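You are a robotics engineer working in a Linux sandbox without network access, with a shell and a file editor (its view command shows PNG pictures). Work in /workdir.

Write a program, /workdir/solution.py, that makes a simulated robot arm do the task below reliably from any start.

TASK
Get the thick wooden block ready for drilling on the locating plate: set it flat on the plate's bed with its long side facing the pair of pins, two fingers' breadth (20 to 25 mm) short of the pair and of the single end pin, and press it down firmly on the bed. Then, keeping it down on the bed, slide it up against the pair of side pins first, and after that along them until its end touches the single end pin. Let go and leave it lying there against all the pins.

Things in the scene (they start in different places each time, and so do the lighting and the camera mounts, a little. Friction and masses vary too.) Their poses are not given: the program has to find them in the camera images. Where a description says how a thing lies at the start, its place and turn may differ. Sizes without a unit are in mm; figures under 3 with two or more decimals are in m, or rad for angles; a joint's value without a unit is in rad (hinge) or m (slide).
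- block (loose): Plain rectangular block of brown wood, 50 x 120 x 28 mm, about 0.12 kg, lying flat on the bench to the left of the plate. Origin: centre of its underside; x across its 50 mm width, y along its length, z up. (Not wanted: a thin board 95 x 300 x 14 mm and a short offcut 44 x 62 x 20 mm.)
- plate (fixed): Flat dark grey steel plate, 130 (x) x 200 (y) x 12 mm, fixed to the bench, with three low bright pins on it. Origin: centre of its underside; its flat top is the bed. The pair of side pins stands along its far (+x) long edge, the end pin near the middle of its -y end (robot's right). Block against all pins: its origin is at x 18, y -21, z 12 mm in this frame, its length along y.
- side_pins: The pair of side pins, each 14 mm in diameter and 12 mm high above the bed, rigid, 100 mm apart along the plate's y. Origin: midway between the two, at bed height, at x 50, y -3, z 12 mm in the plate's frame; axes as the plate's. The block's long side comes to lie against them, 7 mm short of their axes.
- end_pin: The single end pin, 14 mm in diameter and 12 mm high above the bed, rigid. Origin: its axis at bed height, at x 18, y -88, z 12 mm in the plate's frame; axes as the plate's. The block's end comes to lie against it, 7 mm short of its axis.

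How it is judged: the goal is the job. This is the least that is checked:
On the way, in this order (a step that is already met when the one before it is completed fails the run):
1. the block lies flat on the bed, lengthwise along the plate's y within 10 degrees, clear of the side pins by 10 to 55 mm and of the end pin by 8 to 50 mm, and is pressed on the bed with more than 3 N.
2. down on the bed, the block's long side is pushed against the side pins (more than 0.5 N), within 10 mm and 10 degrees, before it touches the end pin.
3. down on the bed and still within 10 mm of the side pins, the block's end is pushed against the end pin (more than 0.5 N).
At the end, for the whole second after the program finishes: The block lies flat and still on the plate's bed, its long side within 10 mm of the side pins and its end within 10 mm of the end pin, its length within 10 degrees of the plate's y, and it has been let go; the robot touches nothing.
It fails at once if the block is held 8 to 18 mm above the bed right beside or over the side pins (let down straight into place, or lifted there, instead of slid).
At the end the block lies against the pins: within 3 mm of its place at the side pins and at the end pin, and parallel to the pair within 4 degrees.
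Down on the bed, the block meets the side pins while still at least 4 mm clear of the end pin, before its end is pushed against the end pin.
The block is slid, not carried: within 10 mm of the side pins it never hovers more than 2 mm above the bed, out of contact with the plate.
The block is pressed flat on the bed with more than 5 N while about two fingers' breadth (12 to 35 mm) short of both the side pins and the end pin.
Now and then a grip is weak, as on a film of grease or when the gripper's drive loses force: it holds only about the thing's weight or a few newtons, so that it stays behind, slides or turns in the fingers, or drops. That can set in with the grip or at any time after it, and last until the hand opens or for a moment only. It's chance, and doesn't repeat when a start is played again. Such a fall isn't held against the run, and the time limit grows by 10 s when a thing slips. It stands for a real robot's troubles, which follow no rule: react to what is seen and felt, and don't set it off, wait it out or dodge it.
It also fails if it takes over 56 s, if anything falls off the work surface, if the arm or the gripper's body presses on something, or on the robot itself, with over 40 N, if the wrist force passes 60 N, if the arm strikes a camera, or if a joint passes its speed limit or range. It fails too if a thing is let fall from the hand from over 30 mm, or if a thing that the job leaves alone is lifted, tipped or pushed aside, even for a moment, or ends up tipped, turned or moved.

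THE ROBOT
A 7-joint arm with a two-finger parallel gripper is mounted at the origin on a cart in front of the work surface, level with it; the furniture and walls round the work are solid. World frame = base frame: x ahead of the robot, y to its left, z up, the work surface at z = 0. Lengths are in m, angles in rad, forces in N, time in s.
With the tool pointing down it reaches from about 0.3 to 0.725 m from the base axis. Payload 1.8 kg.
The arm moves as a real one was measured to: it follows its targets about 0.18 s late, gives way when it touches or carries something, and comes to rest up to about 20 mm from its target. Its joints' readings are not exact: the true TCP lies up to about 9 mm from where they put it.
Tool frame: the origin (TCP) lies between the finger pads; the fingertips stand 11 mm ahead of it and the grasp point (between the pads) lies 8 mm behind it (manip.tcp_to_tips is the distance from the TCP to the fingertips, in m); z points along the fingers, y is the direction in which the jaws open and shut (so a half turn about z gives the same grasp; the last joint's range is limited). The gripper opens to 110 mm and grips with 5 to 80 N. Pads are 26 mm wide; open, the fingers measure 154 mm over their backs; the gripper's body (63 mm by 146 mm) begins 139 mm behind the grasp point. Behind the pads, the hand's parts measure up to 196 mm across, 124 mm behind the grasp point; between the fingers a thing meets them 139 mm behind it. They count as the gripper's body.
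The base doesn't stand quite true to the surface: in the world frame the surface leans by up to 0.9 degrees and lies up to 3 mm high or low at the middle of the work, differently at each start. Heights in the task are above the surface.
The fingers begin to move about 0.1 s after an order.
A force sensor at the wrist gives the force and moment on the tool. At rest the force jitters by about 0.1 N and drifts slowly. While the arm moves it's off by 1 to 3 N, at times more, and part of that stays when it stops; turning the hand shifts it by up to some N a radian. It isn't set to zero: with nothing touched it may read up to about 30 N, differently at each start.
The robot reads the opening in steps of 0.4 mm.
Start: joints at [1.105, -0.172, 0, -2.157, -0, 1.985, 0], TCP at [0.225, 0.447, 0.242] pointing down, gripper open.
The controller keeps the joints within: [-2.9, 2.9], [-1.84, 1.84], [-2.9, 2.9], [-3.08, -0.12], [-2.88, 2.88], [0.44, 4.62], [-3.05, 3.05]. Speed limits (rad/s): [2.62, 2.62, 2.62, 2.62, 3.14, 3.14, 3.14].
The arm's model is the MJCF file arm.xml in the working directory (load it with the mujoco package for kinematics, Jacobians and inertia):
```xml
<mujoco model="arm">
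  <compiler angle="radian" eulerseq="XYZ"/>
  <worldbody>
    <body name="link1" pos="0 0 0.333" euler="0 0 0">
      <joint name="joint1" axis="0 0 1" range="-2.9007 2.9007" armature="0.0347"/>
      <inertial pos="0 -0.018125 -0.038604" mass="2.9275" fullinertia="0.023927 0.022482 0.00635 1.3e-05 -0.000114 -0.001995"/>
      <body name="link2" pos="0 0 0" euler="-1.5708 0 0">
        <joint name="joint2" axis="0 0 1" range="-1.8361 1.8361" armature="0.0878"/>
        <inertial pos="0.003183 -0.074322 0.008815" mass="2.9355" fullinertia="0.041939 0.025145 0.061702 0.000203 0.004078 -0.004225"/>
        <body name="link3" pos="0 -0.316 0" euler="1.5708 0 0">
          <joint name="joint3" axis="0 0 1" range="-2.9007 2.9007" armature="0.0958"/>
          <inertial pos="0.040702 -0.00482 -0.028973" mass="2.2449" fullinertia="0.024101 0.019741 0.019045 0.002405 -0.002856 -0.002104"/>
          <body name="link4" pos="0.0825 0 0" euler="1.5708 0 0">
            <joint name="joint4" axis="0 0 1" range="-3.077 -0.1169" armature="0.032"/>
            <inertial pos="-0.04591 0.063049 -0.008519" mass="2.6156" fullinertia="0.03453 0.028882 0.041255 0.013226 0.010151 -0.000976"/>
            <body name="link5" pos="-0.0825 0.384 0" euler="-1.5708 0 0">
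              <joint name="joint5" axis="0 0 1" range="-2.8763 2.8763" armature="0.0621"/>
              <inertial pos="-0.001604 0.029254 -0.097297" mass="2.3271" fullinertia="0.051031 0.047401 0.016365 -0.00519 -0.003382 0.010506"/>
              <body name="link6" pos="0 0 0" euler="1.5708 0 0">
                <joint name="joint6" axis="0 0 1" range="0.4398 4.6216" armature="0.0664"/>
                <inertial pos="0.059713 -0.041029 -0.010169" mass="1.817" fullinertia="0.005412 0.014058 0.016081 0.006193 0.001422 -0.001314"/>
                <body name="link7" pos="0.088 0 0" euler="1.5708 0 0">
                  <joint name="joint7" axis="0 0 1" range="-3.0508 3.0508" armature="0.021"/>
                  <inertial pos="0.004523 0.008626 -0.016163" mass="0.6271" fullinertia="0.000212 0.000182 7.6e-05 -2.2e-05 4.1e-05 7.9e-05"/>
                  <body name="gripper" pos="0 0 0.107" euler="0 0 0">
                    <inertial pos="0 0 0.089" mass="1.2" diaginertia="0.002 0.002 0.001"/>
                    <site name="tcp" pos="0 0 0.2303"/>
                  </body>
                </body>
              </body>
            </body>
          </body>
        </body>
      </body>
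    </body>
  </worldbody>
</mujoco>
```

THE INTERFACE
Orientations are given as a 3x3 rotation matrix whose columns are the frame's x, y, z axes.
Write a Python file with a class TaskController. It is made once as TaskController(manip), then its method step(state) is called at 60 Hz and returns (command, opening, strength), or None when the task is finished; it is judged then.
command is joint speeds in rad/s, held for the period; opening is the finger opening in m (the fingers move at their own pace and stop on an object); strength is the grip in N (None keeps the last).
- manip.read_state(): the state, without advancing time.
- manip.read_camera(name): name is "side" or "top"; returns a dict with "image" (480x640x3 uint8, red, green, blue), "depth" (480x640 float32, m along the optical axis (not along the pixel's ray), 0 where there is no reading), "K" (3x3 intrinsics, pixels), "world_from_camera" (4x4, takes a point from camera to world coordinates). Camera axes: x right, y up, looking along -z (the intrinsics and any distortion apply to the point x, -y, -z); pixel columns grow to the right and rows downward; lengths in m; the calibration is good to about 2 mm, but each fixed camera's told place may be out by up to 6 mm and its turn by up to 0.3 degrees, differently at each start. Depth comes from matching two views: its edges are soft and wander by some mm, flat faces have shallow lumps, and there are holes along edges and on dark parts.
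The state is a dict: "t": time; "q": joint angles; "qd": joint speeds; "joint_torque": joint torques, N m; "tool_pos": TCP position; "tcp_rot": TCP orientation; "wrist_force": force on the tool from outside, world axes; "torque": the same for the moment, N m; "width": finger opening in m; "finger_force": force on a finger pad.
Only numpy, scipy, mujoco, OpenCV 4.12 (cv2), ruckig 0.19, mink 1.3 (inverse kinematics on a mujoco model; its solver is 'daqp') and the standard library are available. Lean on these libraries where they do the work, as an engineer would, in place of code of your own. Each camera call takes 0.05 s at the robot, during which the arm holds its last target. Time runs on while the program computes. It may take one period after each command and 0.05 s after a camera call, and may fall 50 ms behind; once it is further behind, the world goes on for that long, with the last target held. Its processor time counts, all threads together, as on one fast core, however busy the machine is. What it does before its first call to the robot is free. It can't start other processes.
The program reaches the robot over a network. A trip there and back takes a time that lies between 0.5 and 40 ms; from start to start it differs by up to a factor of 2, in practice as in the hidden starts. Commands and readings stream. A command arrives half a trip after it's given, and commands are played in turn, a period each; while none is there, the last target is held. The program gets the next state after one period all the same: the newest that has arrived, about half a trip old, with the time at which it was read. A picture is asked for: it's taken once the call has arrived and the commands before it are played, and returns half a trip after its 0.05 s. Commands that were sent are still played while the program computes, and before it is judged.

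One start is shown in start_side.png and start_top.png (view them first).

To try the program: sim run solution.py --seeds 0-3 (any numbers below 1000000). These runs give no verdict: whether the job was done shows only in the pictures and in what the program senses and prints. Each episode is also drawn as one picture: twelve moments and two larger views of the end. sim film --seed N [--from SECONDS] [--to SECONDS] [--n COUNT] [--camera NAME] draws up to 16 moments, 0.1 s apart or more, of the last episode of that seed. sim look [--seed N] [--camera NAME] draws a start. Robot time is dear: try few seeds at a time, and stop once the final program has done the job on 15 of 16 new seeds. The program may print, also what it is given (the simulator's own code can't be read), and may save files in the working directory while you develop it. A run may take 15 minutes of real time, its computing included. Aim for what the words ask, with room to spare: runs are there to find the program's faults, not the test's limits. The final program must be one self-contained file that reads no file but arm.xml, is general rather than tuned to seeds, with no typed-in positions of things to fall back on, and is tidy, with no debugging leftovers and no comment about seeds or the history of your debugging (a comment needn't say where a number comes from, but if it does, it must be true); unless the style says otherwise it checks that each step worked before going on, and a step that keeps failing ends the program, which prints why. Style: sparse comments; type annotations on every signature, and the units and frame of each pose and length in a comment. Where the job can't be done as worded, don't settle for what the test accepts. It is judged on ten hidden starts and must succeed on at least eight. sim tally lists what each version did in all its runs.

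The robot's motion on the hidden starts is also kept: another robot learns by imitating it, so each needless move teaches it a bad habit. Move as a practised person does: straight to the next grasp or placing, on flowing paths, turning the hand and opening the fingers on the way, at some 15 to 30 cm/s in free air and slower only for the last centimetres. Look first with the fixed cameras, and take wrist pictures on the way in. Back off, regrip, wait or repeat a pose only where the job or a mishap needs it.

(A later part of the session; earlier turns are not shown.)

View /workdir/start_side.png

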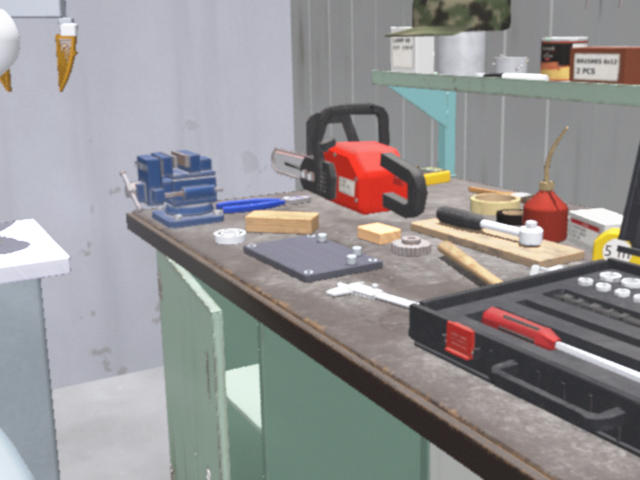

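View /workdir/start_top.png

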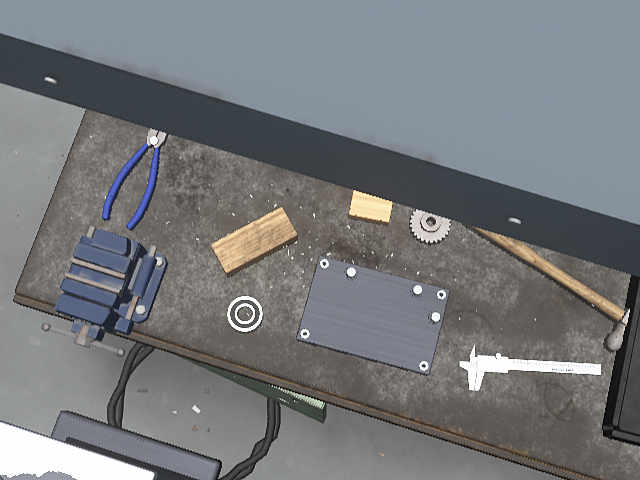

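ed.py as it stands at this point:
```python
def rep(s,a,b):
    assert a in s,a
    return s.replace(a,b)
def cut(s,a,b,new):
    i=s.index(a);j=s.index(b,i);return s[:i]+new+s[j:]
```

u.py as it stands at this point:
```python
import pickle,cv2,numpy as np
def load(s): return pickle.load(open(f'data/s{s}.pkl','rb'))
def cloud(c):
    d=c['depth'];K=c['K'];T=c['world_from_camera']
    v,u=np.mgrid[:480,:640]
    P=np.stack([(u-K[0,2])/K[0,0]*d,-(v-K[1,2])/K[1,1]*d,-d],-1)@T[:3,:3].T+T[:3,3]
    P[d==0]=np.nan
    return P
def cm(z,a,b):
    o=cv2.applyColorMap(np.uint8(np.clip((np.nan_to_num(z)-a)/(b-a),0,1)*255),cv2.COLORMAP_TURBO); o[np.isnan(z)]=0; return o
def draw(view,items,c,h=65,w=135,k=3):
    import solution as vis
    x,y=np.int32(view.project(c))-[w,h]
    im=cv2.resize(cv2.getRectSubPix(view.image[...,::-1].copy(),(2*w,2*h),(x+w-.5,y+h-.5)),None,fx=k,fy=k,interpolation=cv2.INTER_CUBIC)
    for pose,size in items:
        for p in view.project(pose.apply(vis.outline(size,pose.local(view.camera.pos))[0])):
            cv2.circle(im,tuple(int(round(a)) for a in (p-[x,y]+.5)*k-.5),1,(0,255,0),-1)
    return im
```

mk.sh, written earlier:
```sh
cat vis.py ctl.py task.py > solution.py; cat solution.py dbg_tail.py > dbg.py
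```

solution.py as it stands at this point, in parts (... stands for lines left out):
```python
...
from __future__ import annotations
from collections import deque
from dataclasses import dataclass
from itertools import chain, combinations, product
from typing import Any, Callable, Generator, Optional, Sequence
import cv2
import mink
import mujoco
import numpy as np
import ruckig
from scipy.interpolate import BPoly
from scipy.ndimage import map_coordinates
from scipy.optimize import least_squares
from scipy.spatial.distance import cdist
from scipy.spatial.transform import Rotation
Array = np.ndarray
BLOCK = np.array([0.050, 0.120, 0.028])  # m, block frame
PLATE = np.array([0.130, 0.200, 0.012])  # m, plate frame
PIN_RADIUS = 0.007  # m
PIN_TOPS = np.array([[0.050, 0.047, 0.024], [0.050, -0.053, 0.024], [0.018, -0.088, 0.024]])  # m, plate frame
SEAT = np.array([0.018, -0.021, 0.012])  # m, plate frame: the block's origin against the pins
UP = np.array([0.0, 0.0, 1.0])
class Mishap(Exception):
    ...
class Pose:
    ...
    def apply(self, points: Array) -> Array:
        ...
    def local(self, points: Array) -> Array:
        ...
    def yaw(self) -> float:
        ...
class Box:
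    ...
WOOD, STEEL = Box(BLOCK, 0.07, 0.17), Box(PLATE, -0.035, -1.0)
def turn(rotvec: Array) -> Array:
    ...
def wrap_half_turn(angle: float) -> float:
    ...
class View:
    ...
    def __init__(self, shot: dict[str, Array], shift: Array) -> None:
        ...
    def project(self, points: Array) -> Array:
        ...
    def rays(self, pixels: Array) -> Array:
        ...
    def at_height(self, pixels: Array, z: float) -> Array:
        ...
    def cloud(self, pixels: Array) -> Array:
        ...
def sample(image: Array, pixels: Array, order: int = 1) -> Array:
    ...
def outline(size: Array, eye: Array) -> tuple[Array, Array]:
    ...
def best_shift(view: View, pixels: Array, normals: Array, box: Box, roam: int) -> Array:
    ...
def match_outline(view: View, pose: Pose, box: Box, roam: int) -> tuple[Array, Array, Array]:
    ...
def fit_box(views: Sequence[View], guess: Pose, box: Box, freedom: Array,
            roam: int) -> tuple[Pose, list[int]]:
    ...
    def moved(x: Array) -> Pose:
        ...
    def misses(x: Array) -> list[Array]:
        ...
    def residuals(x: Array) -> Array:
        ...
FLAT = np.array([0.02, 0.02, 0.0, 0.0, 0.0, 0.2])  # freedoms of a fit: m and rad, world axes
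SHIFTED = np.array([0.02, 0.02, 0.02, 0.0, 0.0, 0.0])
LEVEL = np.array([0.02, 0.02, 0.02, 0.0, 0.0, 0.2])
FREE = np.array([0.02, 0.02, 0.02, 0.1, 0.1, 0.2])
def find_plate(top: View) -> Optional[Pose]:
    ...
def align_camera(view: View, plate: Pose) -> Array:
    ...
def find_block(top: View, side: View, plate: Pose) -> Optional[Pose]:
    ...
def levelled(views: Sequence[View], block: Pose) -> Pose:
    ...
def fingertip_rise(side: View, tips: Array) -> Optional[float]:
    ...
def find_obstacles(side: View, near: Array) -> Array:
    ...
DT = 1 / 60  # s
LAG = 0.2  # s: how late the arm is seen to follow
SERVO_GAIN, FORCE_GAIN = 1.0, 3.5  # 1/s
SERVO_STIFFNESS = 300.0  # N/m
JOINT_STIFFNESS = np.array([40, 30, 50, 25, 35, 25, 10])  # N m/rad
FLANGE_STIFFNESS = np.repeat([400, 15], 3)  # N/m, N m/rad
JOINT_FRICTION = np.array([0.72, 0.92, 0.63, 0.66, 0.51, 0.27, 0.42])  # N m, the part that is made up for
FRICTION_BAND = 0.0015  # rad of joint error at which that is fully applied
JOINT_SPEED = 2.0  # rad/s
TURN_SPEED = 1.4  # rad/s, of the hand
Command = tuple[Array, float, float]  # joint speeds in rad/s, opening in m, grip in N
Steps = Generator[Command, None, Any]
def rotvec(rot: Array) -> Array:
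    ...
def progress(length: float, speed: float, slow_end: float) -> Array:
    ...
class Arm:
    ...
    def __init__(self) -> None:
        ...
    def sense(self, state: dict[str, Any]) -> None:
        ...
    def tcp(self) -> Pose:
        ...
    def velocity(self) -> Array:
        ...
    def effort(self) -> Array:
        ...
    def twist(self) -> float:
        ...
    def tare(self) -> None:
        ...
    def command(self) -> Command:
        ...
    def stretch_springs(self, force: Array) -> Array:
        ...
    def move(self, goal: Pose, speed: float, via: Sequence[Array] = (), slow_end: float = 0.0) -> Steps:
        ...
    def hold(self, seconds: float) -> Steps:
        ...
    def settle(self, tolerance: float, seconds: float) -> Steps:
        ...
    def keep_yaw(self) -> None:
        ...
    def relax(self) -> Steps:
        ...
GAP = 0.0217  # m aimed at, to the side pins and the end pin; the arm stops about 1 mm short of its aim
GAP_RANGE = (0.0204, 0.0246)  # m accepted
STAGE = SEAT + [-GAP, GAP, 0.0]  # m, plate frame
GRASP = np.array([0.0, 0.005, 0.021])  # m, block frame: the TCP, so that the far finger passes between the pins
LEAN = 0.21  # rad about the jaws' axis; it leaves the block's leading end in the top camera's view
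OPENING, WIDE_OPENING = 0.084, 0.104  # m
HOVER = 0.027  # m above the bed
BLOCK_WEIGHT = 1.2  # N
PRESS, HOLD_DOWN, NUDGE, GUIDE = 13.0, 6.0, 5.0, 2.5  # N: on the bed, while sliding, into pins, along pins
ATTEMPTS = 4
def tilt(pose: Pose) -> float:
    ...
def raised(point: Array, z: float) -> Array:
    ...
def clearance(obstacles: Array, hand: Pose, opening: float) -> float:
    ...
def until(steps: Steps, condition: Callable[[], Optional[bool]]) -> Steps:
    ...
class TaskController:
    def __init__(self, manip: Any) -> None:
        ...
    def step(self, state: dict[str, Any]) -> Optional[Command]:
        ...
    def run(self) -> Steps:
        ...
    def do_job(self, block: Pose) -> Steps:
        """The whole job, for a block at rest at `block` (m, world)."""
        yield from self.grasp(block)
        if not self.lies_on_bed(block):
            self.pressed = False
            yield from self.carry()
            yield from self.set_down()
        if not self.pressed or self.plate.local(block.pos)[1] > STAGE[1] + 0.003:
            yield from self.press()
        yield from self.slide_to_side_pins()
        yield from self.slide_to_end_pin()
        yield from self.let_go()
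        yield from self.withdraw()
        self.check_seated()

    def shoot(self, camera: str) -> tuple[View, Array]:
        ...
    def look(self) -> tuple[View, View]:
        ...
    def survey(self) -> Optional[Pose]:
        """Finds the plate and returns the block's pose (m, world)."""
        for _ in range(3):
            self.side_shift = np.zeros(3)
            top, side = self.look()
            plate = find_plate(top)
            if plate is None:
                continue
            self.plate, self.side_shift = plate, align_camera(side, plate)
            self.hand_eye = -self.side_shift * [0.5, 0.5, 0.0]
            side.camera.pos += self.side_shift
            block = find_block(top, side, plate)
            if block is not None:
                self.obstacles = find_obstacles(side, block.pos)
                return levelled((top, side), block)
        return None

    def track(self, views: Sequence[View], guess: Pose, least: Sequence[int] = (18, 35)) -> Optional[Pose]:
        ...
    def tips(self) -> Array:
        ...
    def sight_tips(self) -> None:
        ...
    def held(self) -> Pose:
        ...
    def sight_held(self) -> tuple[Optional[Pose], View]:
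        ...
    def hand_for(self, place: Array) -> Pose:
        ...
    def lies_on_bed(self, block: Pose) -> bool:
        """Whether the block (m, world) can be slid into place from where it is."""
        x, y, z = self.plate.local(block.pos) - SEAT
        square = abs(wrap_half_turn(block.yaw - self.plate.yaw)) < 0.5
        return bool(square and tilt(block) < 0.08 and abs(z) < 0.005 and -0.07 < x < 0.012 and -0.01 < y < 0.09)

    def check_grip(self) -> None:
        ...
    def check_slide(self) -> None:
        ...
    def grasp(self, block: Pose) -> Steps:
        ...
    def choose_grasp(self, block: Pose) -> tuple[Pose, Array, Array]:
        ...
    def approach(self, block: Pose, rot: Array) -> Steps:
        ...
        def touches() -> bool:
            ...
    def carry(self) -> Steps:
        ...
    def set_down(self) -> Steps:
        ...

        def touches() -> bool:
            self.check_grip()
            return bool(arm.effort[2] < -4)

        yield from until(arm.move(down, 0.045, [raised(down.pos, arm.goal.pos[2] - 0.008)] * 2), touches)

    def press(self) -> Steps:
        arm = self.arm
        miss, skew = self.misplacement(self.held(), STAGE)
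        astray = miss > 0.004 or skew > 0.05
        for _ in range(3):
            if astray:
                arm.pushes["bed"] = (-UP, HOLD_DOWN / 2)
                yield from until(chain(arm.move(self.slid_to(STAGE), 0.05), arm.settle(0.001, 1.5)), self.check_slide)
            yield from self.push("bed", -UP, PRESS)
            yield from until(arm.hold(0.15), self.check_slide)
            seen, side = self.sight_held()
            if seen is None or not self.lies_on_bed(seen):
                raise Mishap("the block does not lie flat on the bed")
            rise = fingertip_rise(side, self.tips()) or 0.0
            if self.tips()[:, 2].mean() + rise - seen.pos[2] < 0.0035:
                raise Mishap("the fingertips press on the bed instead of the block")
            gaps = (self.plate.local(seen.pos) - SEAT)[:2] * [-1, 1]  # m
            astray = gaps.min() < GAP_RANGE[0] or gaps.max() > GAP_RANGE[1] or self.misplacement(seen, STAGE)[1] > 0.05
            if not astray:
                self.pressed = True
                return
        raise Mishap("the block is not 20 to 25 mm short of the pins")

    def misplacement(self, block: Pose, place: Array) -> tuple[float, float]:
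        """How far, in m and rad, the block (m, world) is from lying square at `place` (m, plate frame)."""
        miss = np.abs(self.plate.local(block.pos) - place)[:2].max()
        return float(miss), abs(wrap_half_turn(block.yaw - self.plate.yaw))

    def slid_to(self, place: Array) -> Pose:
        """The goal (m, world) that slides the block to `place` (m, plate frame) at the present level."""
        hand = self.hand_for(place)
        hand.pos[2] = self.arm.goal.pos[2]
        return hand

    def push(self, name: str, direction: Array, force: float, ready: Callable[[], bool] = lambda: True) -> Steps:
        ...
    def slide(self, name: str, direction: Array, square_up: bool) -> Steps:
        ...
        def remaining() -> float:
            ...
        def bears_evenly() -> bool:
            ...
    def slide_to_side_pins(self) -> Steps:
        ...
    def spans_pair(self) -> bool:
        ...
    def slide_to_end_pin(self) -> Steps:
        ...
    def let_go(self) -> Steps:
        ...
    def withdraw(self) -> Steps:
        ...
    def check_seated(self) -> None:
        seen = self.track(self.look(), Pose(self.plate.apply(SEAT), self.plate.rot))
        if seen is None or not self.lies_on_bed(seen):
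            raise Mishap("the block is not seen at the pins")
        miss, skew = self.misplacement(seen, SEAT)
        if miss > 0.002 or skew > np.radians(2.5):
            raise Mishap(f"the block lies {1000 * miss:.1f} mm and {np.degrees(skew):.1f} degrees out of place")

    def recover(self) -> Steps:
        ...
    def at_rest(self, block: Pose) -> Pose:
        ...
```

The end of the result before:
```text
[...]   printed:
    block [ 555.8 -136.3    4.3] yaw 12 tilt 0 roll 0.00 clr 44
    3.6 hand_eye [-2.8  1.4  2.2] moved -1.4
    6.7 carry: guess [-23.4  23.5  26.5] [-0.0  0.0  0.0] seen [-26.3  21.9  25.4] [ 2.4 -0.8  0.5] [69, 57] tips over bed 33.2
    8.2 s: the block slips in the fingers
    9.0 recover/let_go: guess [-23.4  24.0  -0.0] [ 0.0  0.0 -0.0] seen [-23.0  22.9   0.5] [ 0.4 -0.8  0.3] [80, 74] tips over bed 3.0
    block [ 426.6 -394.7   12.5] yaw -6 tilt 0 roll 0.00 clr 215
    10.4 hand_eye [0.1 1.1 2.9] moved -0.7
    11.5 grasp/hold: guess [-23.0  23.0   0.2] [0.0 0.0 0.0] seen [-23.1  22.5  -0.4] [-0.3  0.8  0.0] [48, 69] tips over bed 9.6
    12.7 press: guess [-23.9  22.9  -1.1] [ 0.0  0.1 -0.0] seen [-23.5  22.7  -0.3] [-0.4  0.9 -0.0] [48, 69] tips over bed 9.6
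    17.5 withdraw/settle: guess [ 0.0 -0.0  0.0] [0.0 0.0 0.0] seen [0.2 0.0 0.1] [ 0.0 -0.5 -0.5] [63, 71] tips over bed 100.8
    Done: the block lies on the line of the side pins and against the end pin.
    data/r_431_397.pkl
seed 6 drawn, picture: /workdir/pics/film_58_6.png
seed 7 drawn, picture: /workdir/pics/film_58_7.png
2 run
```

```bash
cd /workdir; python - <<'E'
from ed import *
s=open('solution.py').read()
s=cut(s,"        if not self.lies_on_bed(block):\n            self.pressed","        yield from self.slide_to_side",'''        if not self.lies_on_bed(block):
            self.pressed = False
            yield from self.carry()
            yield from self.set_down()
            yield from self.press(astray=False)
        elif not self.pressed or self.plate.local(block.pos)[1] > STAGE[1] + 0.003:
            yield from self.press(astray=not self.is_staged(self.held()))
''')
s=cut(s,"    def press(","        for _ in range(3):\n            if astray",'''    def press(self, astray: bool) -> Steps:
        """Presses the block on the bed short of the pins, first sliding it there if it is `astray`."""
        arm = self.arm
''')
s=cut(s,"            gaps = (","            if not astray","            astray = not self.is_staged(seen)\n")
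s=rep(s,"    def misplacement",'''    def is_staged(self, block: Pose) -> bool:
        """Whether the block (m, world) lies square and two fingers' breadth short of the pins."""
        gaps = (self.plate.local(block.pos) - SEAT)[:2] * [-1, 1]  # m
        return bool(GAP_RANGE[0] < gaps.min() and gaps.max() < GAP_RANGE[1] and self.skew(block) < 0.05)

    def misplacement''')
s=cut(s,"    def misplacement","    def slid_to",'''    def skew(self, block: Pose) -> float:
        """The angle (rad) between the block (m, world) and the line of the side pins."""
        return abs(wrap_half_turn(block.yaw - self.plate.yaw))

''')
s=rep(s,"miss, skew = self.misplacement(seen, SEAT)","miss, skew = np.abs(self.plate.local(seen.pos) - SEAT)[:2].max(), self.skew(seen)")
s=rep(s,"abs(wrap_half_turn(block.yaw - self.plate.yaw)) < 0.5","self.skew(block) < 0.5")
open('solution.py','w').write(s)
E
cat > t4.py <<'E'
from u import *
from solution import *
d=load(2);Q=np.vstack([cloud(d[c][0])[::2,::2].reshape(-1,3) for c in('top',)]);Q=Q[(Q[:,2]>.04)&(Q[:,2]<.2)&(Q[:,0]<.5)&(Q[:,0]>.2)]
S=cloud(d['side'][0])[::2,::2].reshape(-1,3);Q=np.vstack([Q,S[(S[:,2]>.06)&(S[:,0]>.6)&(S[:,0]<.9)&(abs(S[:,1])<.5)]])
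for x,y in((.44,-.15),(.5,-.11),(.555,-.07),(.6,-.13),(.62,-.25)):
  o=[]
  for yaw in(-80,-45,-15,15,45,75):
    class M:
        def read_camera(s,n):return d[n][0]
        def read_state(s):return d['st']
    c=TaskController(M());a=c.arm;a.sense(d['st']);c.survey();b=Pose(np.array([x,y,0]),turn(UP*np.radians(yaw)))
    b,att,rot=c.choose_grasp(b);a.command=lambda:a.goal;t=b.apply(GRASP)
    P=list(a.move(Pose(t,rot),.3,[raised(t,.24)]*2));h=Pose(c.plate.apply(STAGE+GRASP+HOVER*UP),c.plate.rot@att)
    P2=list(a.move(h,.22,[raised(t,.08)]*2+[raised(h.pos,.08)]))
    o.append('%3.0f/%3.0f/%3.0f'%tuple(1e3*min(clearance(Q,p,w) for p in L) for L,w in((P[::4],.084),(P[-1:],.084),(P2[::4],.048))))
  print(x,y,' | '.join(o))
E
python t4.py; sh mk.sh; sed -n '1,60p;255,1000p' solution.py; awk 'length>120' solution.py
```

```text
0.44 -0.15  17/ 17/ 35 |  28/ 33/ 45 |  26/ 26/ 27 |  42/ 42/ 42 |  30/ 30/ 32 |  21/ 24/ 37
0.5 -0.11  26/ 31/ 30 |   5/  5/ 23 |   5/  5/ 16 |  25/ 25/ 25 |  42/ 42/ 42 |  31/ 31/ 31
0.555 -0.07  41/ 41/ 41 |  20/ 20/ 20 |  18/ 18/ 35 |  24/ 24/ 39 |  52/ 52/ 52 |  65/ 65/ 65
0.6 -0.13  54/ 65/ 62 |  21/ 29/ 39 |   8/  8/ 14 |   4/  8/  9 |  16/ 16/ 30 |  41/ 47/ 51
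0.62 -0.25  33/ 33/ 35 |  21/ 21/ 29 |  19/ 19/ 29 |  15/ 15/ 29 |  19/ 20/ 37 |  30/ 40/ 47
"""Sets the wooden block on the locating plate, presses it down and slides it against the pins.

Lengths are in m, angles in rad, forces in N and times in s. Poses are in the world frame unless
a comment names another.
"""
from __future__ import annotations

from collections import deque
from dataclasses import dataclass
from itertools import chain, combinations, product
from typing import Any, Callable, Generator, Optional, Sequence

import cv2
import mink
import mujoco
import numpy as np
import ruckig
from scipy.interpolate import BPoly
from scipy.ndimage import map_coordinates
from scipy.optimize import least_squares
from scipy.spatial.distance import cdist
from scipy.spatial.transform import Rotation

Array = np.ndarray

BLOCK = np.array([0.050, 0.120, 0.028])  # m, block frame
PLATE = np.array([0.130, 0.200, 0.012])  # m, plate frame
PIN_RADIUS = 0.007  # m
PIN_TOPS = np.array([[0.050, 0.047, 0.024], [0.050, -0.053, 0.024], [0.018, -0.088, 0.024]])  # m, plate frame
SEAT = np.array([0.018, -0.021, 0.012])  # m, plate frame: the block's origin against the pins
UP = np.array([0.0, 0.0, 1.0])


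class Mishap(Exception):
    """A step did not work; the block is resting on something or has left the hand."""


@dataclass
class Pose:
    pos: Array  # m, parent frame
    rot: Array  # columns are the axes in the parent frame

    def apply(self, points: Array) -> Array:
        """Points in m, own frame -> parent frame."""
        return points @ self.rot.T + self.pos

    def local(self, points: Array) -> Array:
        """Points in m, parent frame -> own frame."""
        return (points - self.pos) @ self.rot

    @property
    def yaw(self) -> float:
        return float(np.arctan2(self.rot[1, 0], self.rot[0, 0]))


@dataclass
class Box:
    size: Array  # m, own frame, whose origin is the centre of the underside
    contrast: float  # least warmth above its surroundings; negative if it is colder
    least_warmth: float
        for along in (-unseen, unseen) if unseen > 0.001 else (0.0,):  # either end may be the hidden one
            guess = Pose(np.array([*centre, height - BLOCK[2]]) + along * rot[:, 1], rot)
            pose, _ = fit_box([top], guess, WOOD, FLAT, 3)
            pose, agree = fit_box([top, side], pose, WOOD, FREE, 4)
            if sum(agree) > most:
                best, most = pose, sum(agree)
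    return best


def levelled(views: Sequence[View], block: Pose) -> Pose:
    """The pose (m, world) of a block that lies level, fitted again without any tilt."""
    return fit_box(views, Pose(block.pos, turn(UP * block.yaw)), WOOD, LEVEL, 3)[0]


def fingertip_rise(side: View, tips: Array) -> Optional[float]:
    """How much higher (m) than `tips` (m, world) the fingertips are seen; a partly hidden one is ignored."""
    rises = []
    for tip in tips:
        u, v = side.project(tip)
        per_metre = (v - side.project(tip + 0.01 * UP)[1]) / 0.01
        reach = int(0.02 * per_metre)
        rows = np.arange(int(v) - reach, int(v) + reach)
        window = np.stack(np.meshgrid(np.arange(int(u) - reach, int(u) + reach), rows), -1)
        finger = np.cumprod(sample(side.orange, window, 0).any(1))
        if finger[0] and not finger[-1]:
            rises.append((v, (v - (rows[0] + finger.sum() - 0.5)) / per_metre))
    if not rises:
        return None
    in_line = abs(np.diff(side.project(tips)[:, 0])[0]) < 2.5 * reach
    return float(max(rises)[1] if in_line else min(rise for _, rise in rises))


def find_obstacles(side: View, near: Array) -> Array:
    """Points (m, world) of tall things around `near` (m, world)."""
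    height, width = side.depth.shape
    points = side.cloud(np.mgrid[:width:3, :height:3].reshape(2, -1).T)
    return points[(points[:, 2] > 0.06) & (np.linalg.norm(points - near, axis=1) < 0.35)]


DT = 1 / 60  # s
LAG = 0.2  # s: how late the arm is seen to follow
SERVO_GAIN, FORCE_GAIN = 1.0, 3.5  # 1/s
SERVO_STIFFNESS = 300.0  # N/m
JOINT_STIFFNESS = np.array([40, 30, 50, 25, 35, 25, 10])  # N m/rad
FLANGE_STIFFNESS = np.repeat([400, 15], 3)  # N/m, N m/rad
JOINT_FRICTION = np.array([0.72, 0.92, 0.63, 0.66, 0.51, 0.27, 0.42])  # N m, the part that is made up for
FRICTION_BAND = 0.0015  # rad of joint error at which that is fully applied
JOINT_SPEED = 2.0  # rad/s
TURN_SPEED = 1.4  # rad/s, of the hand

Command = tuple[Array, float, float]  # joint speeds in rad/s, opening in m, grip in N
Steps = Generator[Command, None, Any]


def rotvec(rot: Array) -> Array:
    return Rotation.from_matrix(rot).as_rotvec()


def progress(length: float, speed: float, slow_end: float) -> Array:
    """Distance (m) along a path at each period, at up to `speed` (m/s) and gently over the last `slow_end` (m)."""
    legs = [(length, 0.0, speed)]
    if slow_end > 0:
        gentle = min(speed, 0.06)
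        legs = [(length - slow_end, gentle, speed)] * (length > slow_end + 0.01) + [(length, 0.0, gentle)]
    planner, wish, out = ruckig.Ruckig(1, DT), ruckig.InputParameter(1), ruckig.OutputParameter(1)
    wish.current_position, wish.max_acceleration, wish.max_jerk = [0.0], [0.7], [4.0]
    distances = []
    for end, end_speed, limit in legs:
        wish.target_position, wish.target_velocity, wish.max_velocity = [end], [end_speed], [limit]
        while planner.update(wish, out) == ruckig.Result.Working:
            distances.append(out.new_position[0])
            out.pass_to_input(wish)
    return np.array(distances + [length])


class Arm:
    """Servos the soft arm to a TCP pose, and to a force along the directions in `pushes`."""

    def __init__(self) -> None:
        model = mujoco.MjModel.from_xml_path("arm.xml")
        self.tool_length = model.site("tcp").pos[2]  # m from the force sensor to the TCP
        self.ik = mink.Configuration(model)
        self.reach = mink.FrameTask("tcp", "site", position_cost=1.0, orientation_cost=0.5)
        self.elbow = mink.PostureTask(model, [0, 0, 0.05, 0, 0, 0, 0], gain=0.05)
        self.elbow.set_target(np.zeros(7))
        self.limits = [mink.ConfigurationLimit(model, min_distance_from_limits=0.08)]
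        self.state: dict[str, Any] = {}
        self.goal = Pose(np.zeros(3), np.eye(3))  # m, world
        self.due = self.goal  # m, world: where the lagging arm should be by now
        self.past_states: deque[dict[str, Any]] = deque(maxlen=10)
        self.bias = np.zeros(6)  # m and rad, world axes: what is added to the goal to overcome loads
        self.thrust = np.zeros(3)  # N, world axes: what the springs are to exert at the TCP
        self.lead = np.zeros(7)  # rad: how far the joint targets run ahead
        self.pushes: dict[str, tuple[Array, float]] = {}  # unit direction (world) and force in N
        self.force_zero = np.zeros(3)  # N, world axes
        self.payload = 0.0  # N
        self.opening, self.strength = 0.110, 40.0  # m, N

    def sense(self, state: dict[str, Any]) -> None:
        if not self.state:
            self.ik.update(state["q"])
            self.goal = self.due = Pose(state["tool_pos"], state["tcp_rot"])
        self.state = state
        self.past_states.append(state)

    @property
    def tcp(self) -> Pose:
        """Measured pose in m, world."""
        return Pose(self.state["tool_pos"], self.state["tcp_rot"])

    @property
    def velocity(self) -> Array:
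        """In m/s, world axes."""
        old = self.past_states[0]
        return (self.state["tool_pos"] - old["tool_pos"]) / max(self.state["t"] - old["t"], DT)

    @property
    def effort(self) -> Array:
        """The force the hand exerts, in N, world axes."""
        return self.force_zero - np.mean([state["wrist_force"] for state in self.past_states][-4:], axis=0)

    @property
    def twist(self) -> float:
        """The outside moment about the vertical through the TCP, in N m, not zeroed."""
        return float(np.mean([(state["torque"] - np.cross(self.tool_length * state["tcp_rot"][:, 2],
                                                          state["wrist_force"] - self.force_zero))[2]
                              for state in list(self.past_states)[-4:]]))

    def tare(self) -> None:
        self.force_zero = np.mean([state["wrist_force"] for state in self.past_states], axis=0)

    def command(self) -> Command:
        behind = self.goal.pos - self.due.pos
        self.due = Pose(self.due.pos + behind * DT / LAG,
                        turn(rotvec(self.goal.rot @ self.due.rot.T) * DT / LAG) @ self.due.rot)
        error = np.r_[self.due.pos - self.tcp.pos, rotvec(self.due.rot @ self.tcp.rot.T)]
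        for direction, force in self.pushes.values():
            error[:3] -= direction * (error[:3] @ direction)
            more = DT * FORCE_GAIN * np.clip(force - self.effort @ direction, -7, 7)
            self.thrust += direction * max(more, -self.thrust @ direction)
        trust = 1 / (1 + (np.linalg.norm(behind) / 0.006) ** 2)  # at speed the error is mostly latency
        pull = np.clip(SERVO_STIFFNESS * trust * error[:3], -3, 3)
        bound = np.repeat([0.045, 0.15], 3)
        self.bias = np.clip(self.bias + trust * SERVO_GAIN * DT * error, -bound, bound)
        self.reach.set_target(mink.SE3.from_rotation_and_translation(
            mink.SO3.from_matrix(turn(self.bias[3:]) @ self.goal.rot), self.goal.pos + self.bias[:3]))
        speeds = mink.solve_ik(self.ik, [self.reach, self.elbow], DT, "daqp", damping=1e-5, limits=self.limits)
        speeds /= max(1.0, np.abs(speeds).max() / JOINT_SPEED)
        self.ik.integrate_inplace(speeds, DT)
        return speeds + self.stretch_springs(self.thrust + pull + self.payload * UP), self.opening, self.strength

    def stretch_springs(self, force: Array) -> Array:
        """Extra joint speeds (rad/s) that load the arm's springs for its friction and a `force` (N, world)."""
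        flange = self.ik.get_frame_jacobian("gripper", "body")
        stiffness = np.diag(JOINT_STIFFNESS) + flange.T * FLANGE_STIFFNESS @ flange
        torque = self.ik.get_frame_jacobian("tcp", "site")[:3].T @ (force @ self.goal.rot)
        torque += JOINT_FRICTION * np.clip((self.ik.q - self.state["q"]) / FRICTION_BAND, -1, 1)
        extra = np.clip(0.3 * (np.linalg.solve(stiffness, torque) - self.lead) / DT, -0.3, 0.3)
        self.lead += extra * DT
        return extra

    def move(self, goal: Pose, speed: float, via: Sequence[Array] = (), slow_end: float = 0.0) -> Steps:
        """Follows the Bezier curve through the control points `via` (m, world), turning on the way."""
        start = self.goal
        path = BPoly(np.array([start.pos, *via, goal.pos])[:, None], [0, 1])(np.linspace(0, 1, 400))
        steps = np.diff(path, axis=0, prepend=path[:1])
        level = np.linalg.norm(steps[:, :2], axis=1) + 1e-7
        swing = rotvec(goal.rot @ start.rot.T)
        turning = level / level.sum() * np.linalg.norm(swing) * speed / TURN_SPEED
        arc = np.cumsum(np.maximum(np.linalg.norm(steps, axis=1), turning) + 1e-9)
        turned = np.cumsum(level) / level.sum()
        for s in progress(float(arc[-1]), speed, slow_end):
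            self.goal = Pose(np.array([np.interp(s, arc, axis) for axis in path.T]),
                             turn(swing * np.interp(s, arc, turned)) @ start.rot)
            yield self.command()

    def hold(self, seconds: float) -> Steps:
        for _ in range(round(seconds / DT)):
            yield self.command()

    def settle(self, tolerance: float, seconds: float) -> Steps:
        """Waits until the TCP rests within `tolerance` (m) of its goal, pushed directions aside."""
        for command in self.hold(seconds):
            yield command
            miss = self.goal.pos - self.tcp.pos
            for direction, _ in self.pushes.values():
                miss -= direction * (miss @ direction)
            if np.linalg.norm(miss) < tolerance and np.linalg.norm(self.velocity) < 8 * tolerance:
                return

    def keep_yaw(self) -> None:
        """Makes the hand's present turn about the vertical its goal."""
        rot = turn(UP * rotvec(self.tcp.rot @ self.goal.rot.T)[2]) @ self.goal.rot
        self.goal, self.due = Pose(self.goal.pos, rot), Pose(self.due.pos, rot)
        self.bias[5] = 0.0

    def relax(self) -> Steps:
        """Takes all load off, so that the hand stays where it is when the fingers open."""
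        self.pushes.clear()
        self.ik.update(self.ik.q + self.lead)
        start = self.ik.q
        for t in np.arange(DT, 0.45, DT):
            share = 0.5 - 0.5 * np.cos(np.pi * min(t / 0.35, 1.0))
            speeds = np.clip((start + share * (self.state["q"] - start) - self.ik.q) / DT, -JOINT_SPEED, JOINT_SPEED)
            self.ik.integrate_inplace(speeds, DT)
            yield speeds, self.opening, self.strength
        self.goal = self.due = self.tcp
        self.bias, self.lead, self.thrust = np.zeros(6), np.zeros(7), np.zeros(3)


GAP = 0.0217  # m aimed at, to the side pins and the end pin; the arm stops about 1 mm short of its aim
GAP_RANGE = (0.0204, 0.0246)  # m accepted
STAGE = SEAT + [-GAP, GAP, 0.0]  # m, plate frame
GRASP = np.array([0.0, 0.005, 0.021])  # m, block frame: the TCP, so that the far finger passes between the pins
LEAN = 0.21  # rad about the jaws' axis; it leaves the block's leading end in the top camera's view
OPENING, WIDE_OPENING = 0.084, 0.104  # m
HOVER = 0.027  # m above the bed
BLOCK_WEIGHT = 1.2  # N
PRESS, HOLD_DOWN, NUDGE, GUIDE = 13.0, 6.0, 5.0, 2.5  # N: on the bed, while sliding, into pins, along pins
ATTEMPTS = 4


def tilt(pose: Pose) -> float:
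    return float(np.arccos(np.clip(pose.rot[2, 2], -1, 1)))


def raised(point: Array, z: float) -> Array:
    """`point` (m, world), lifted to at least the level z (m, world)."""
    return np.array([point[0], point[1], max(point[2], z)])


def clearance(obstacles: Array, hand: Pose, opening: float) -> float:
    """Distance (m) from the hand at `hand` to `obstacles` (both in m, world), stray points aside."""
    half_sizes = np.array([[0.013, opening / 2 + 0.022, 0.066], [0.020, opening / 2 + 0.043, 0.014],
                           [0.032, 0.073, 0.042]])  # m, tool frame: fingers, their mounts, body
    centres = np.outer([-0.055, -0.134, -0.189], UP)  # m, tool frame
    outside = np.maximum(np.abs(hand.local(obstacles)[:, None] - centres) - half_sizes, 0)
    return float(np.sort(np.r_[np.linalg.norm(outside, axis=2).min(1), np.ones(3)])[2])


def until(steps: Steps, condition: Callable[[], Optional[bool]]) -> Steps:
    """Runs `steps`, stopping early once `condition` holds; returns whether it did."""
< truncated lines 308-372 >
...]:
        return self.shoot("top")[0], self.shoot("side")[0]

    def survey(self) -> Optional[Pose]:
        """Finds the plate and returns the block's pose (m, world)."""
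        for _ in range(3):
            self.side_shift = np.zeros(3)
            top, side = self.look()
            plate = find_plate(top)
            if plate is None:
                continue
            self.plate, self.side_shift = plate, align_camera(side, plate)
            self.hand_eye = -self.side_shift * [0.5, 0.5, 0.0]
            side.camera.pos += self.side_shift
            block = find_block(top, side, plate)
            if block is not None:
                self.obstacles = find_obstacles(side, block.pos)
                return levelled((top, side), block)
        return None

    def track(self, views: Sequence[View], guess: Pose, least: Sequence[int] = (18, 35)) -> Optional[Pose]:
        """The block's pose (m, world) if each view shows at `least` so much of its outline near `guess`."""
        pose, agree = fit_box(views, guess, WOOD, FREE, 14)
        return pose if np.all(np.array(agree) >= least) else None

    def tips(self) -> Array:
        """Where the two fingertips should be seen, in m, world."""
        half, ahead = self.arm.state["width"] / 2, self.manip.tcp_to_tips
        return self.arm.tcp.apply(np.array([[0, half, ahead], [0, -half, ahead]])) - self.hand_eye

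    def sight_tips(self) -> None:
        """Corrects the height in `hand_eye` from a side picture of the fingertips."""
        side, moved = self.shoot("side")
        self.hand_eye[2] -= np.clip(fingertip_rise(side, self.tips() - moved) or 0.0, -0.014, 0.014)

    def held(self) -> Pose:
        """The block's pose (m, world) if it has not moved in the fingers."""
        return Pose(self.arm.tcp.apply(self.in_hand.pos), self.arm.tcp.rot @ self.in_hand.rot)

    def sight_held(self) -> tuple[Optional[Pose], View]:
        """Notes how the block sits in the hand; returns its pose (m, world) and the side picture."""
        top, moved = self.shoot("top")
        hand_in_top = self.arm.tcp.pos - moved
        side, moved = self.shoot("side")
        top.camera.pos += self.arm.tcp.pos - hand_in_top
        side.camera.pos += moved
        expected, hand = self.held(), self.arm.tcp
        seen = self.track((top, side), expected)
        if seen is not None:
            twist = np.clip(wrap_half_turn(seen.yaw - expected.yaw), -0.04, 0.04)
            self.in_hand = Pose(hand.local(seen.pos), hand.rot.T @ turn(0.6 * twist * UP) @ expected.rot)
            across = expected.rot[:, 0]
            self.hand_eye += across * ((hand.pos - seen.pos - self.hand_eye) @ across)
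        return seen, side

    def hand_for(self, place: Array) -> Pose:
        """The TCP pose (m, world) that holds the block square at `place` (m, plate frame)."""
        rot = self.plate.rot @ self.in_hand.rot.T
        return Pose(self.plate.apply(place) - rot @ self.in_hand.pos, rot)

    def lies_on_bed(self, block: Pose) -> bool:
        """Whether the block (m, world) can be slid into place from where it is."""
        x, y, z = self.plate.local(block.pos) - SEAT
        square = self.skew(block) < 0.5
        return bool(square and tilt(block) < 0.08 and abs(z) < 0.005 and -0.07 < x < 0.012 and -0.01 < y < 0.09)

    def check_grip(self) -> None:
        if self.arm.state["width"] < BLOCK[0] - 0.010:
            raise Mishap("the block is not in the fingers")
        self.last_block = self.held()

    def check_slide(self) -> None:
        self.check_grip()
        if self.plate.local(self.held().pos)[2] < SEAT[2] - 0.004 or self.arm.state["width"] > BLOCK[0] + 0.003:
            raise Mishap("the block slips in the fingers")
        if np.linalg.norm(self.arm.effort) > 28:
            raise Mishap("the block is jammed")

    def grasp(self, block: Pose) -> Steps:
        """Grips the block (m, world) across its width."""
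        arm = self.arm
        block, attitude, rot = self.choose_grasp(block)
        self.last_block, arm.opening = block, self.opening
        yield from self.approach(block, rot)
        arm.opening = 0.0
        yield from until(arm.hold(1.0), lambda: arm.state["finger_force"] > 0.8 * arm.strength)
        yield from arm.hold(0.05)
        if abs(arm.state["width"] - BLOCK[0]) > 0.006 or arm.state["finger_force"] < 0.5 * arm.strength:
            raise Mishap("no firm grip on the block")
        fingers = arm.tcp.rot[:, 2] @ block.rot
        attitude = turn([LEAN + np.arctan2(fingers[1], -fingers[2]), 0, 0]) @ attitude
        gripped_at = block.local(arm.tcp.pos - self.hand_eye) * [0, 1, 1]  # m, block frame
        self.in_hand = Pose(-(gripped_at + self.hand_eye @ self.plate.rot) @ attitude, attitude.T)
        if self.lies_on_bed(block):
            self.sight_held()

    def choose_grasp(self, block: Pose) -> tuple[Pose, Array, Array]:
        """The grasp with the least turning that the wrist can carry through and that keeps clear of things.

        Returns the block's pose (m, world) with its y to the trailing end, the tool's orientation in that
        frame once gripped, and the tool's orientation in the world for the approach.
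        """
        options = []
        upright = np.array([[0.0, 1.0, 0.0], [1.0, 0.0, 0.0], [0.0, 0.0, -1.0]])
        for end, way, roll in product((1, -1), (1, -1), (0.0, -0.08, 0.08)):
            frame = Pose(block.pos, block.rot * [end, end, 1])
            attitude = turn([-LEAN, 0, 0]) @ (upright * [way, way, 1])
            pick = Pose(frame.apply(GRASP), frame.rot @ turn([0, roll, 0]) @ attitude)
            place = Pose(self.plate.pos, self.plate.rot @ attitude)
            cost = 22 * abs(roll) + 200 * max(0.025 - clearance(self.obstacles, pick, self.opening), 0.0)
            wrist = self.arm.state["q"][6]
            for start, goal, weight in ((self.arm.tcp, pick, 0.2), (pick, place, 1.0)):
                swing = rotvec(goal.rot @ start.rot.T)[2]
                wrist += np.arctan2(goal.pos[1], goal.pos[0]) - np.arctan2(start.pos[1], start.pos[0]) - swing
                cost += weight * abs(swing) + 100 * max(abs(wrist) - 2.7, 0.0)
            options.append((cost, (frame, attitude, pick.rot)))
        return min(options, key=lambda option: option[0])[1]

    def approach(self, block: Pose, rot: Array) -> Steps:
        """Brings the open fingers, oriented as `rot` (world), down beside the block (m, world)."""
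        arm = self.arm
        target = block.apply(GRASP) + self.hand_eye

        def touches() -> bool:
            if arm.tcp.pos[2] > target[2] + 0.035:
                arm.tare()
            return bool(arm.effort[2] < -6)

        arm.tare()
        if np.any(np.abs((arm.tcp.pos - target) @ block.rot) > [0.012, 0.04, 0.014]):
            level = max(arm.goal.pos[2], target[2] + 0.06)
            rise = [raised(arm.goal.pos, level)] * 2 if arm.goal.pos[2] < level else []
            near = Pose(target + 0.012 * UP, rot)
            yield from until(arm.move(near, 0.30, rise + [raised(target, level)] * 2, 0.015), touches)
            yield from until(arm.hold(0.3), lambda: touches() or arm.velocity[2] > -0.07)
            self.sight_tips()
            target = block.apply(GRASP) + self.hand_eye
        if (yield from until(chain(arm.move(Pose(target, rot), 0.06), arm.settle(0.004, 0.6)), touches)):
            self.opening = WIDE_OPENING
            raise Mishap("a finger landed on something")

    def carry(self) -> Steps:
        arm = self.arm
        arm.payload = BLOCK_WEIGHT
        hover = self.hand_for(STAGE + HOVER * UP)
        level = max(hover.pos[2] + 0.02, arm.goal.pos[2] + 0.055)
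        via = [raised(arm.goal.pos, level)] * 2 + [raised(hover.pos, level)]
        yield from until(arm.move(hover, 0.22, via, 0.012), self.check_grip)
        yield from until(arm.settle(0.004, 0.5), self.check_grip)

    def set_down(self) -> Steps:
        arm = self.arm
        self.sight_held()
        arm.tare()
        down = self.hand_for(STAGE)

        def touches() -> bool:
            self.check_grip()
            return bool(arm.effort[2] < -4)

        yield from until(arm.move(down, 0.045, [raised(down.pos, arm.goal.pos[2] - 0.008)] * 2), touches)

    def press(self, astray: bool) -> Steps:
        """Presses the block on the bed short of the pins, first sliding it there if it is `astray`."""
        arm = self.arm
        for _ in range(3):
            if astray:
                arm.pushes["bed"] = (-UP, HOLD_DOWN / 2)
                yield from until(chain(arm.move(self.slid_to(STAGE), 0.05), arm.settle(0.001, 1.5)), self.check_slide)
            yield from self.push("bed", -UP, PRESS)
            yield from until(arm.hold(0.15), self.check_slide)
            seen, side = self.sight_held()
            if seen is None or not self.lies_on_bed(seen):
                raise Mishap("the block does not lie flat on the bed")
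            rise = fingertip_rise(side, self.tips()) or 0.0
            if self.tips()[:, 2].mean() + rise - seen.pos[2] < 0.0035:
                raise Mishap("the fingertips press on the bed instead of the block")
            astray = not self.is_staged(seen)
            if not astray:
                self.pressed = True
                return
        raise Mishap("the block is not 20 to 25 mm short of the pins")

    def is_staged(self, block: Pose) -> bool:
        """Whether the block (m, world) lies square and two fingers' breadth short of the pins."""
        gaps = (self.plate.local(block.pos) - SEAT)[:2] * [-1, 1]  # m
        return bool(GAP_RANGE[0] < gaps.min() and gaps.max() < GAP_RANGE[1] and self.skew(block) < 0.05)

    def skew(self, block: Pose) -> float:
        """The angle (rad) between the block (m, world) and the line of the side pins."""
        return abs(wrap_half_turn(block.yaw - self.plate.yaw))

    def slid_to(self, place: Array) -> Pose:
        """The goal (m, world) that slides the block to `place` (m, plate frame) at the present level."""
        hand = self.hand_for(place)
        hand.pos[2] = self.arm.goal.pos[2]
        return hand

    def push(self, name: str, direction: Array, force: float, ready: Callable[[], bool] = lambda: True) -> Steps:
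        """Pushes the block along `direction` (world) until it rests on the named stop with `force` (N)."""
        arm, firm = self.arm, 0
        arm.pushes[name] = (direction, force)
        for command in arm.hold(3.5):
            yield command
            self.check_slide()
            stopped = arm.effort @ direction > 0.8 * force and abs(arm.velocity @ direction) < 0.002
            firm = firm + 1 if stopped else 0
            if (ready() and firm * DT >= 0.12) or firm * DT >= 1.5:
                return
        raise Mishap(f"the block does not come to rest on the {name}")

    def slide(self, name: str, direction: Array, square_up: bool) -> Steps:
        """Slides the block along `direction` (world) until the named stop is felt where it should be."""
        arm = self.arm
        end = self.hand_for(SEAT)
        end.pos = arm.goal.pos + direction * ((end.pos - arm.goal.pos) @ direction + 0.001)
        free_twist, drag = arm.twist, 2.0  # N m and N, while the block slides freely

        def remaining() -> float:
            return float((self.plate.apply(SEAT) - self.held().pos) @ direction)

        def bears_evenly() -> bool:
            """Yields to the moment of a single pin until the other one bears too."""
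            load, moment = arm.effort @ direction - drag, arm.twist - free_twist
            if load > 1.5 and abs(rotvec(arm.goal.rot @ end.rot.T)[2]) < 0.035:
                arm.goal = Pose(arm.goal.pos, turn(0.12 * moment * DT * UP) @ arm.goal.rot)
            return bool(abs(moment) < 0.025 * load)

        for command in arm.move(end, 0.035):
            yield command
            self.check_slide()
            if remaining() > 0.003:
                free_twist, drag = arm.twist, float(np.clip(arm.effort @ direction, 1.0, 8.0))
        yield from self.push(name, direction, drag + NUDGE, lambda: not square_up or bears_evenly())
        if abs(remaining()) > 0.004:
            raise Mishap(f"the hand stopped {1000 * abs(remaining()):.0f} mm from its place at the {name}")

    def slide_to_side_pins(self) -> Steps:
        self.arm.pushes["bed"] = (-UP, HOLD_DOWN)
        square_up = self.spans_pair()
        yield from self.slide("side pins", self.plate.rot[:, 0], square_up)
        if square_up:
            self.arm.keep_yaw()
            self.in_hand.rot = self.arm.goal.rot.T @ self.plate.rot

    def spans_pair(self) -> bool:
        """Whether the block reaches the farther side pin; near the end pin it is too short for that."""
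        return bool(self.plate.local(self.held().pos)[1] + BLOCK[1] / 2 > PIN_TOPS[0, 1] + 0.002)

    def slide_to_end_pin(self) -> Steps:
        self.arm.pushes["side pins"] = (self.plate.rot[:, 0], GUIDE)
        yield from self.slide("end pin", -self.plate.rot[:, 1], square_up=False)

    def let_go(self) -> Steps:
        yield from self.arm.relax()
        self.arm.opening, self.arm.payload = OPENING, 0.0
        yield from until(self.arm.hold(1.0), lambda: self.arm.state["width"] > OPENING - 0.012)

    def withdraw(self) -> Steps:
        hand = self.arm.goal
        yield from self.arm.move(Pose(hand.pos - 0.09 * hand.rot[:, 2], hand.rot), 0.2)
        yield from self.arm.settle(0.008, 0.5)

    def check_seated(self) -> None:
        seen = self.track(self.look(), Pose(self.plate.apply(SEAT), self.plate.rot))
        if seen is None or not self.lies_on_bed(seen):
            raise Mishap("the block is not seen at the pins")
        miss, skew = np.abs(self.plate.local(seen.pos) - SEAT)[:2].max(), self.skew(seen)
        if miss > 0.002 or skew > np.radians(2.5):
            raise Mishap(f"the block lies {1000 * miss:.1f} mm and {np.degrees(skew):.1f} degrees out of place")

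    def recover(self) -> Steps:
        """Opens the hand and returns the block's pose (m, world), moving aside only if the arm hides it."""
        arm = self.arm
        yield from self.let_go()
        views = self.look()
        block = self.track(views, self.at_rest(self.last_block), least=(30, 55))
        for _ in range(2):
            if block is not None:
                break
            above = raised(arm.goal.pos, 0.22)
            yield from arm.move(Pose(above + [-0.03, 0.10, 0.0], arm.goal.rot), 0.3, [above])
            yield from arm.settle(0.01, 0.5)
            views = self.look()
            block = find_block(*views, self.plate)
        return block if block is None or tilt(block) > 0.08 else levelled(views, block)

    def at_rest(self, block: Pose) -> Pose:
        """The block (m, world) laid flat on the bed or the bench beneath it."""
        over_plate = np.all(np.abs(self.plate.local(block.pos))[:2] < PLATE[:2] / 2)
        return Pose(np.array([*block.pos[:2], PLATE[2] * over_plate]), turn(UP * block.yaw))
```

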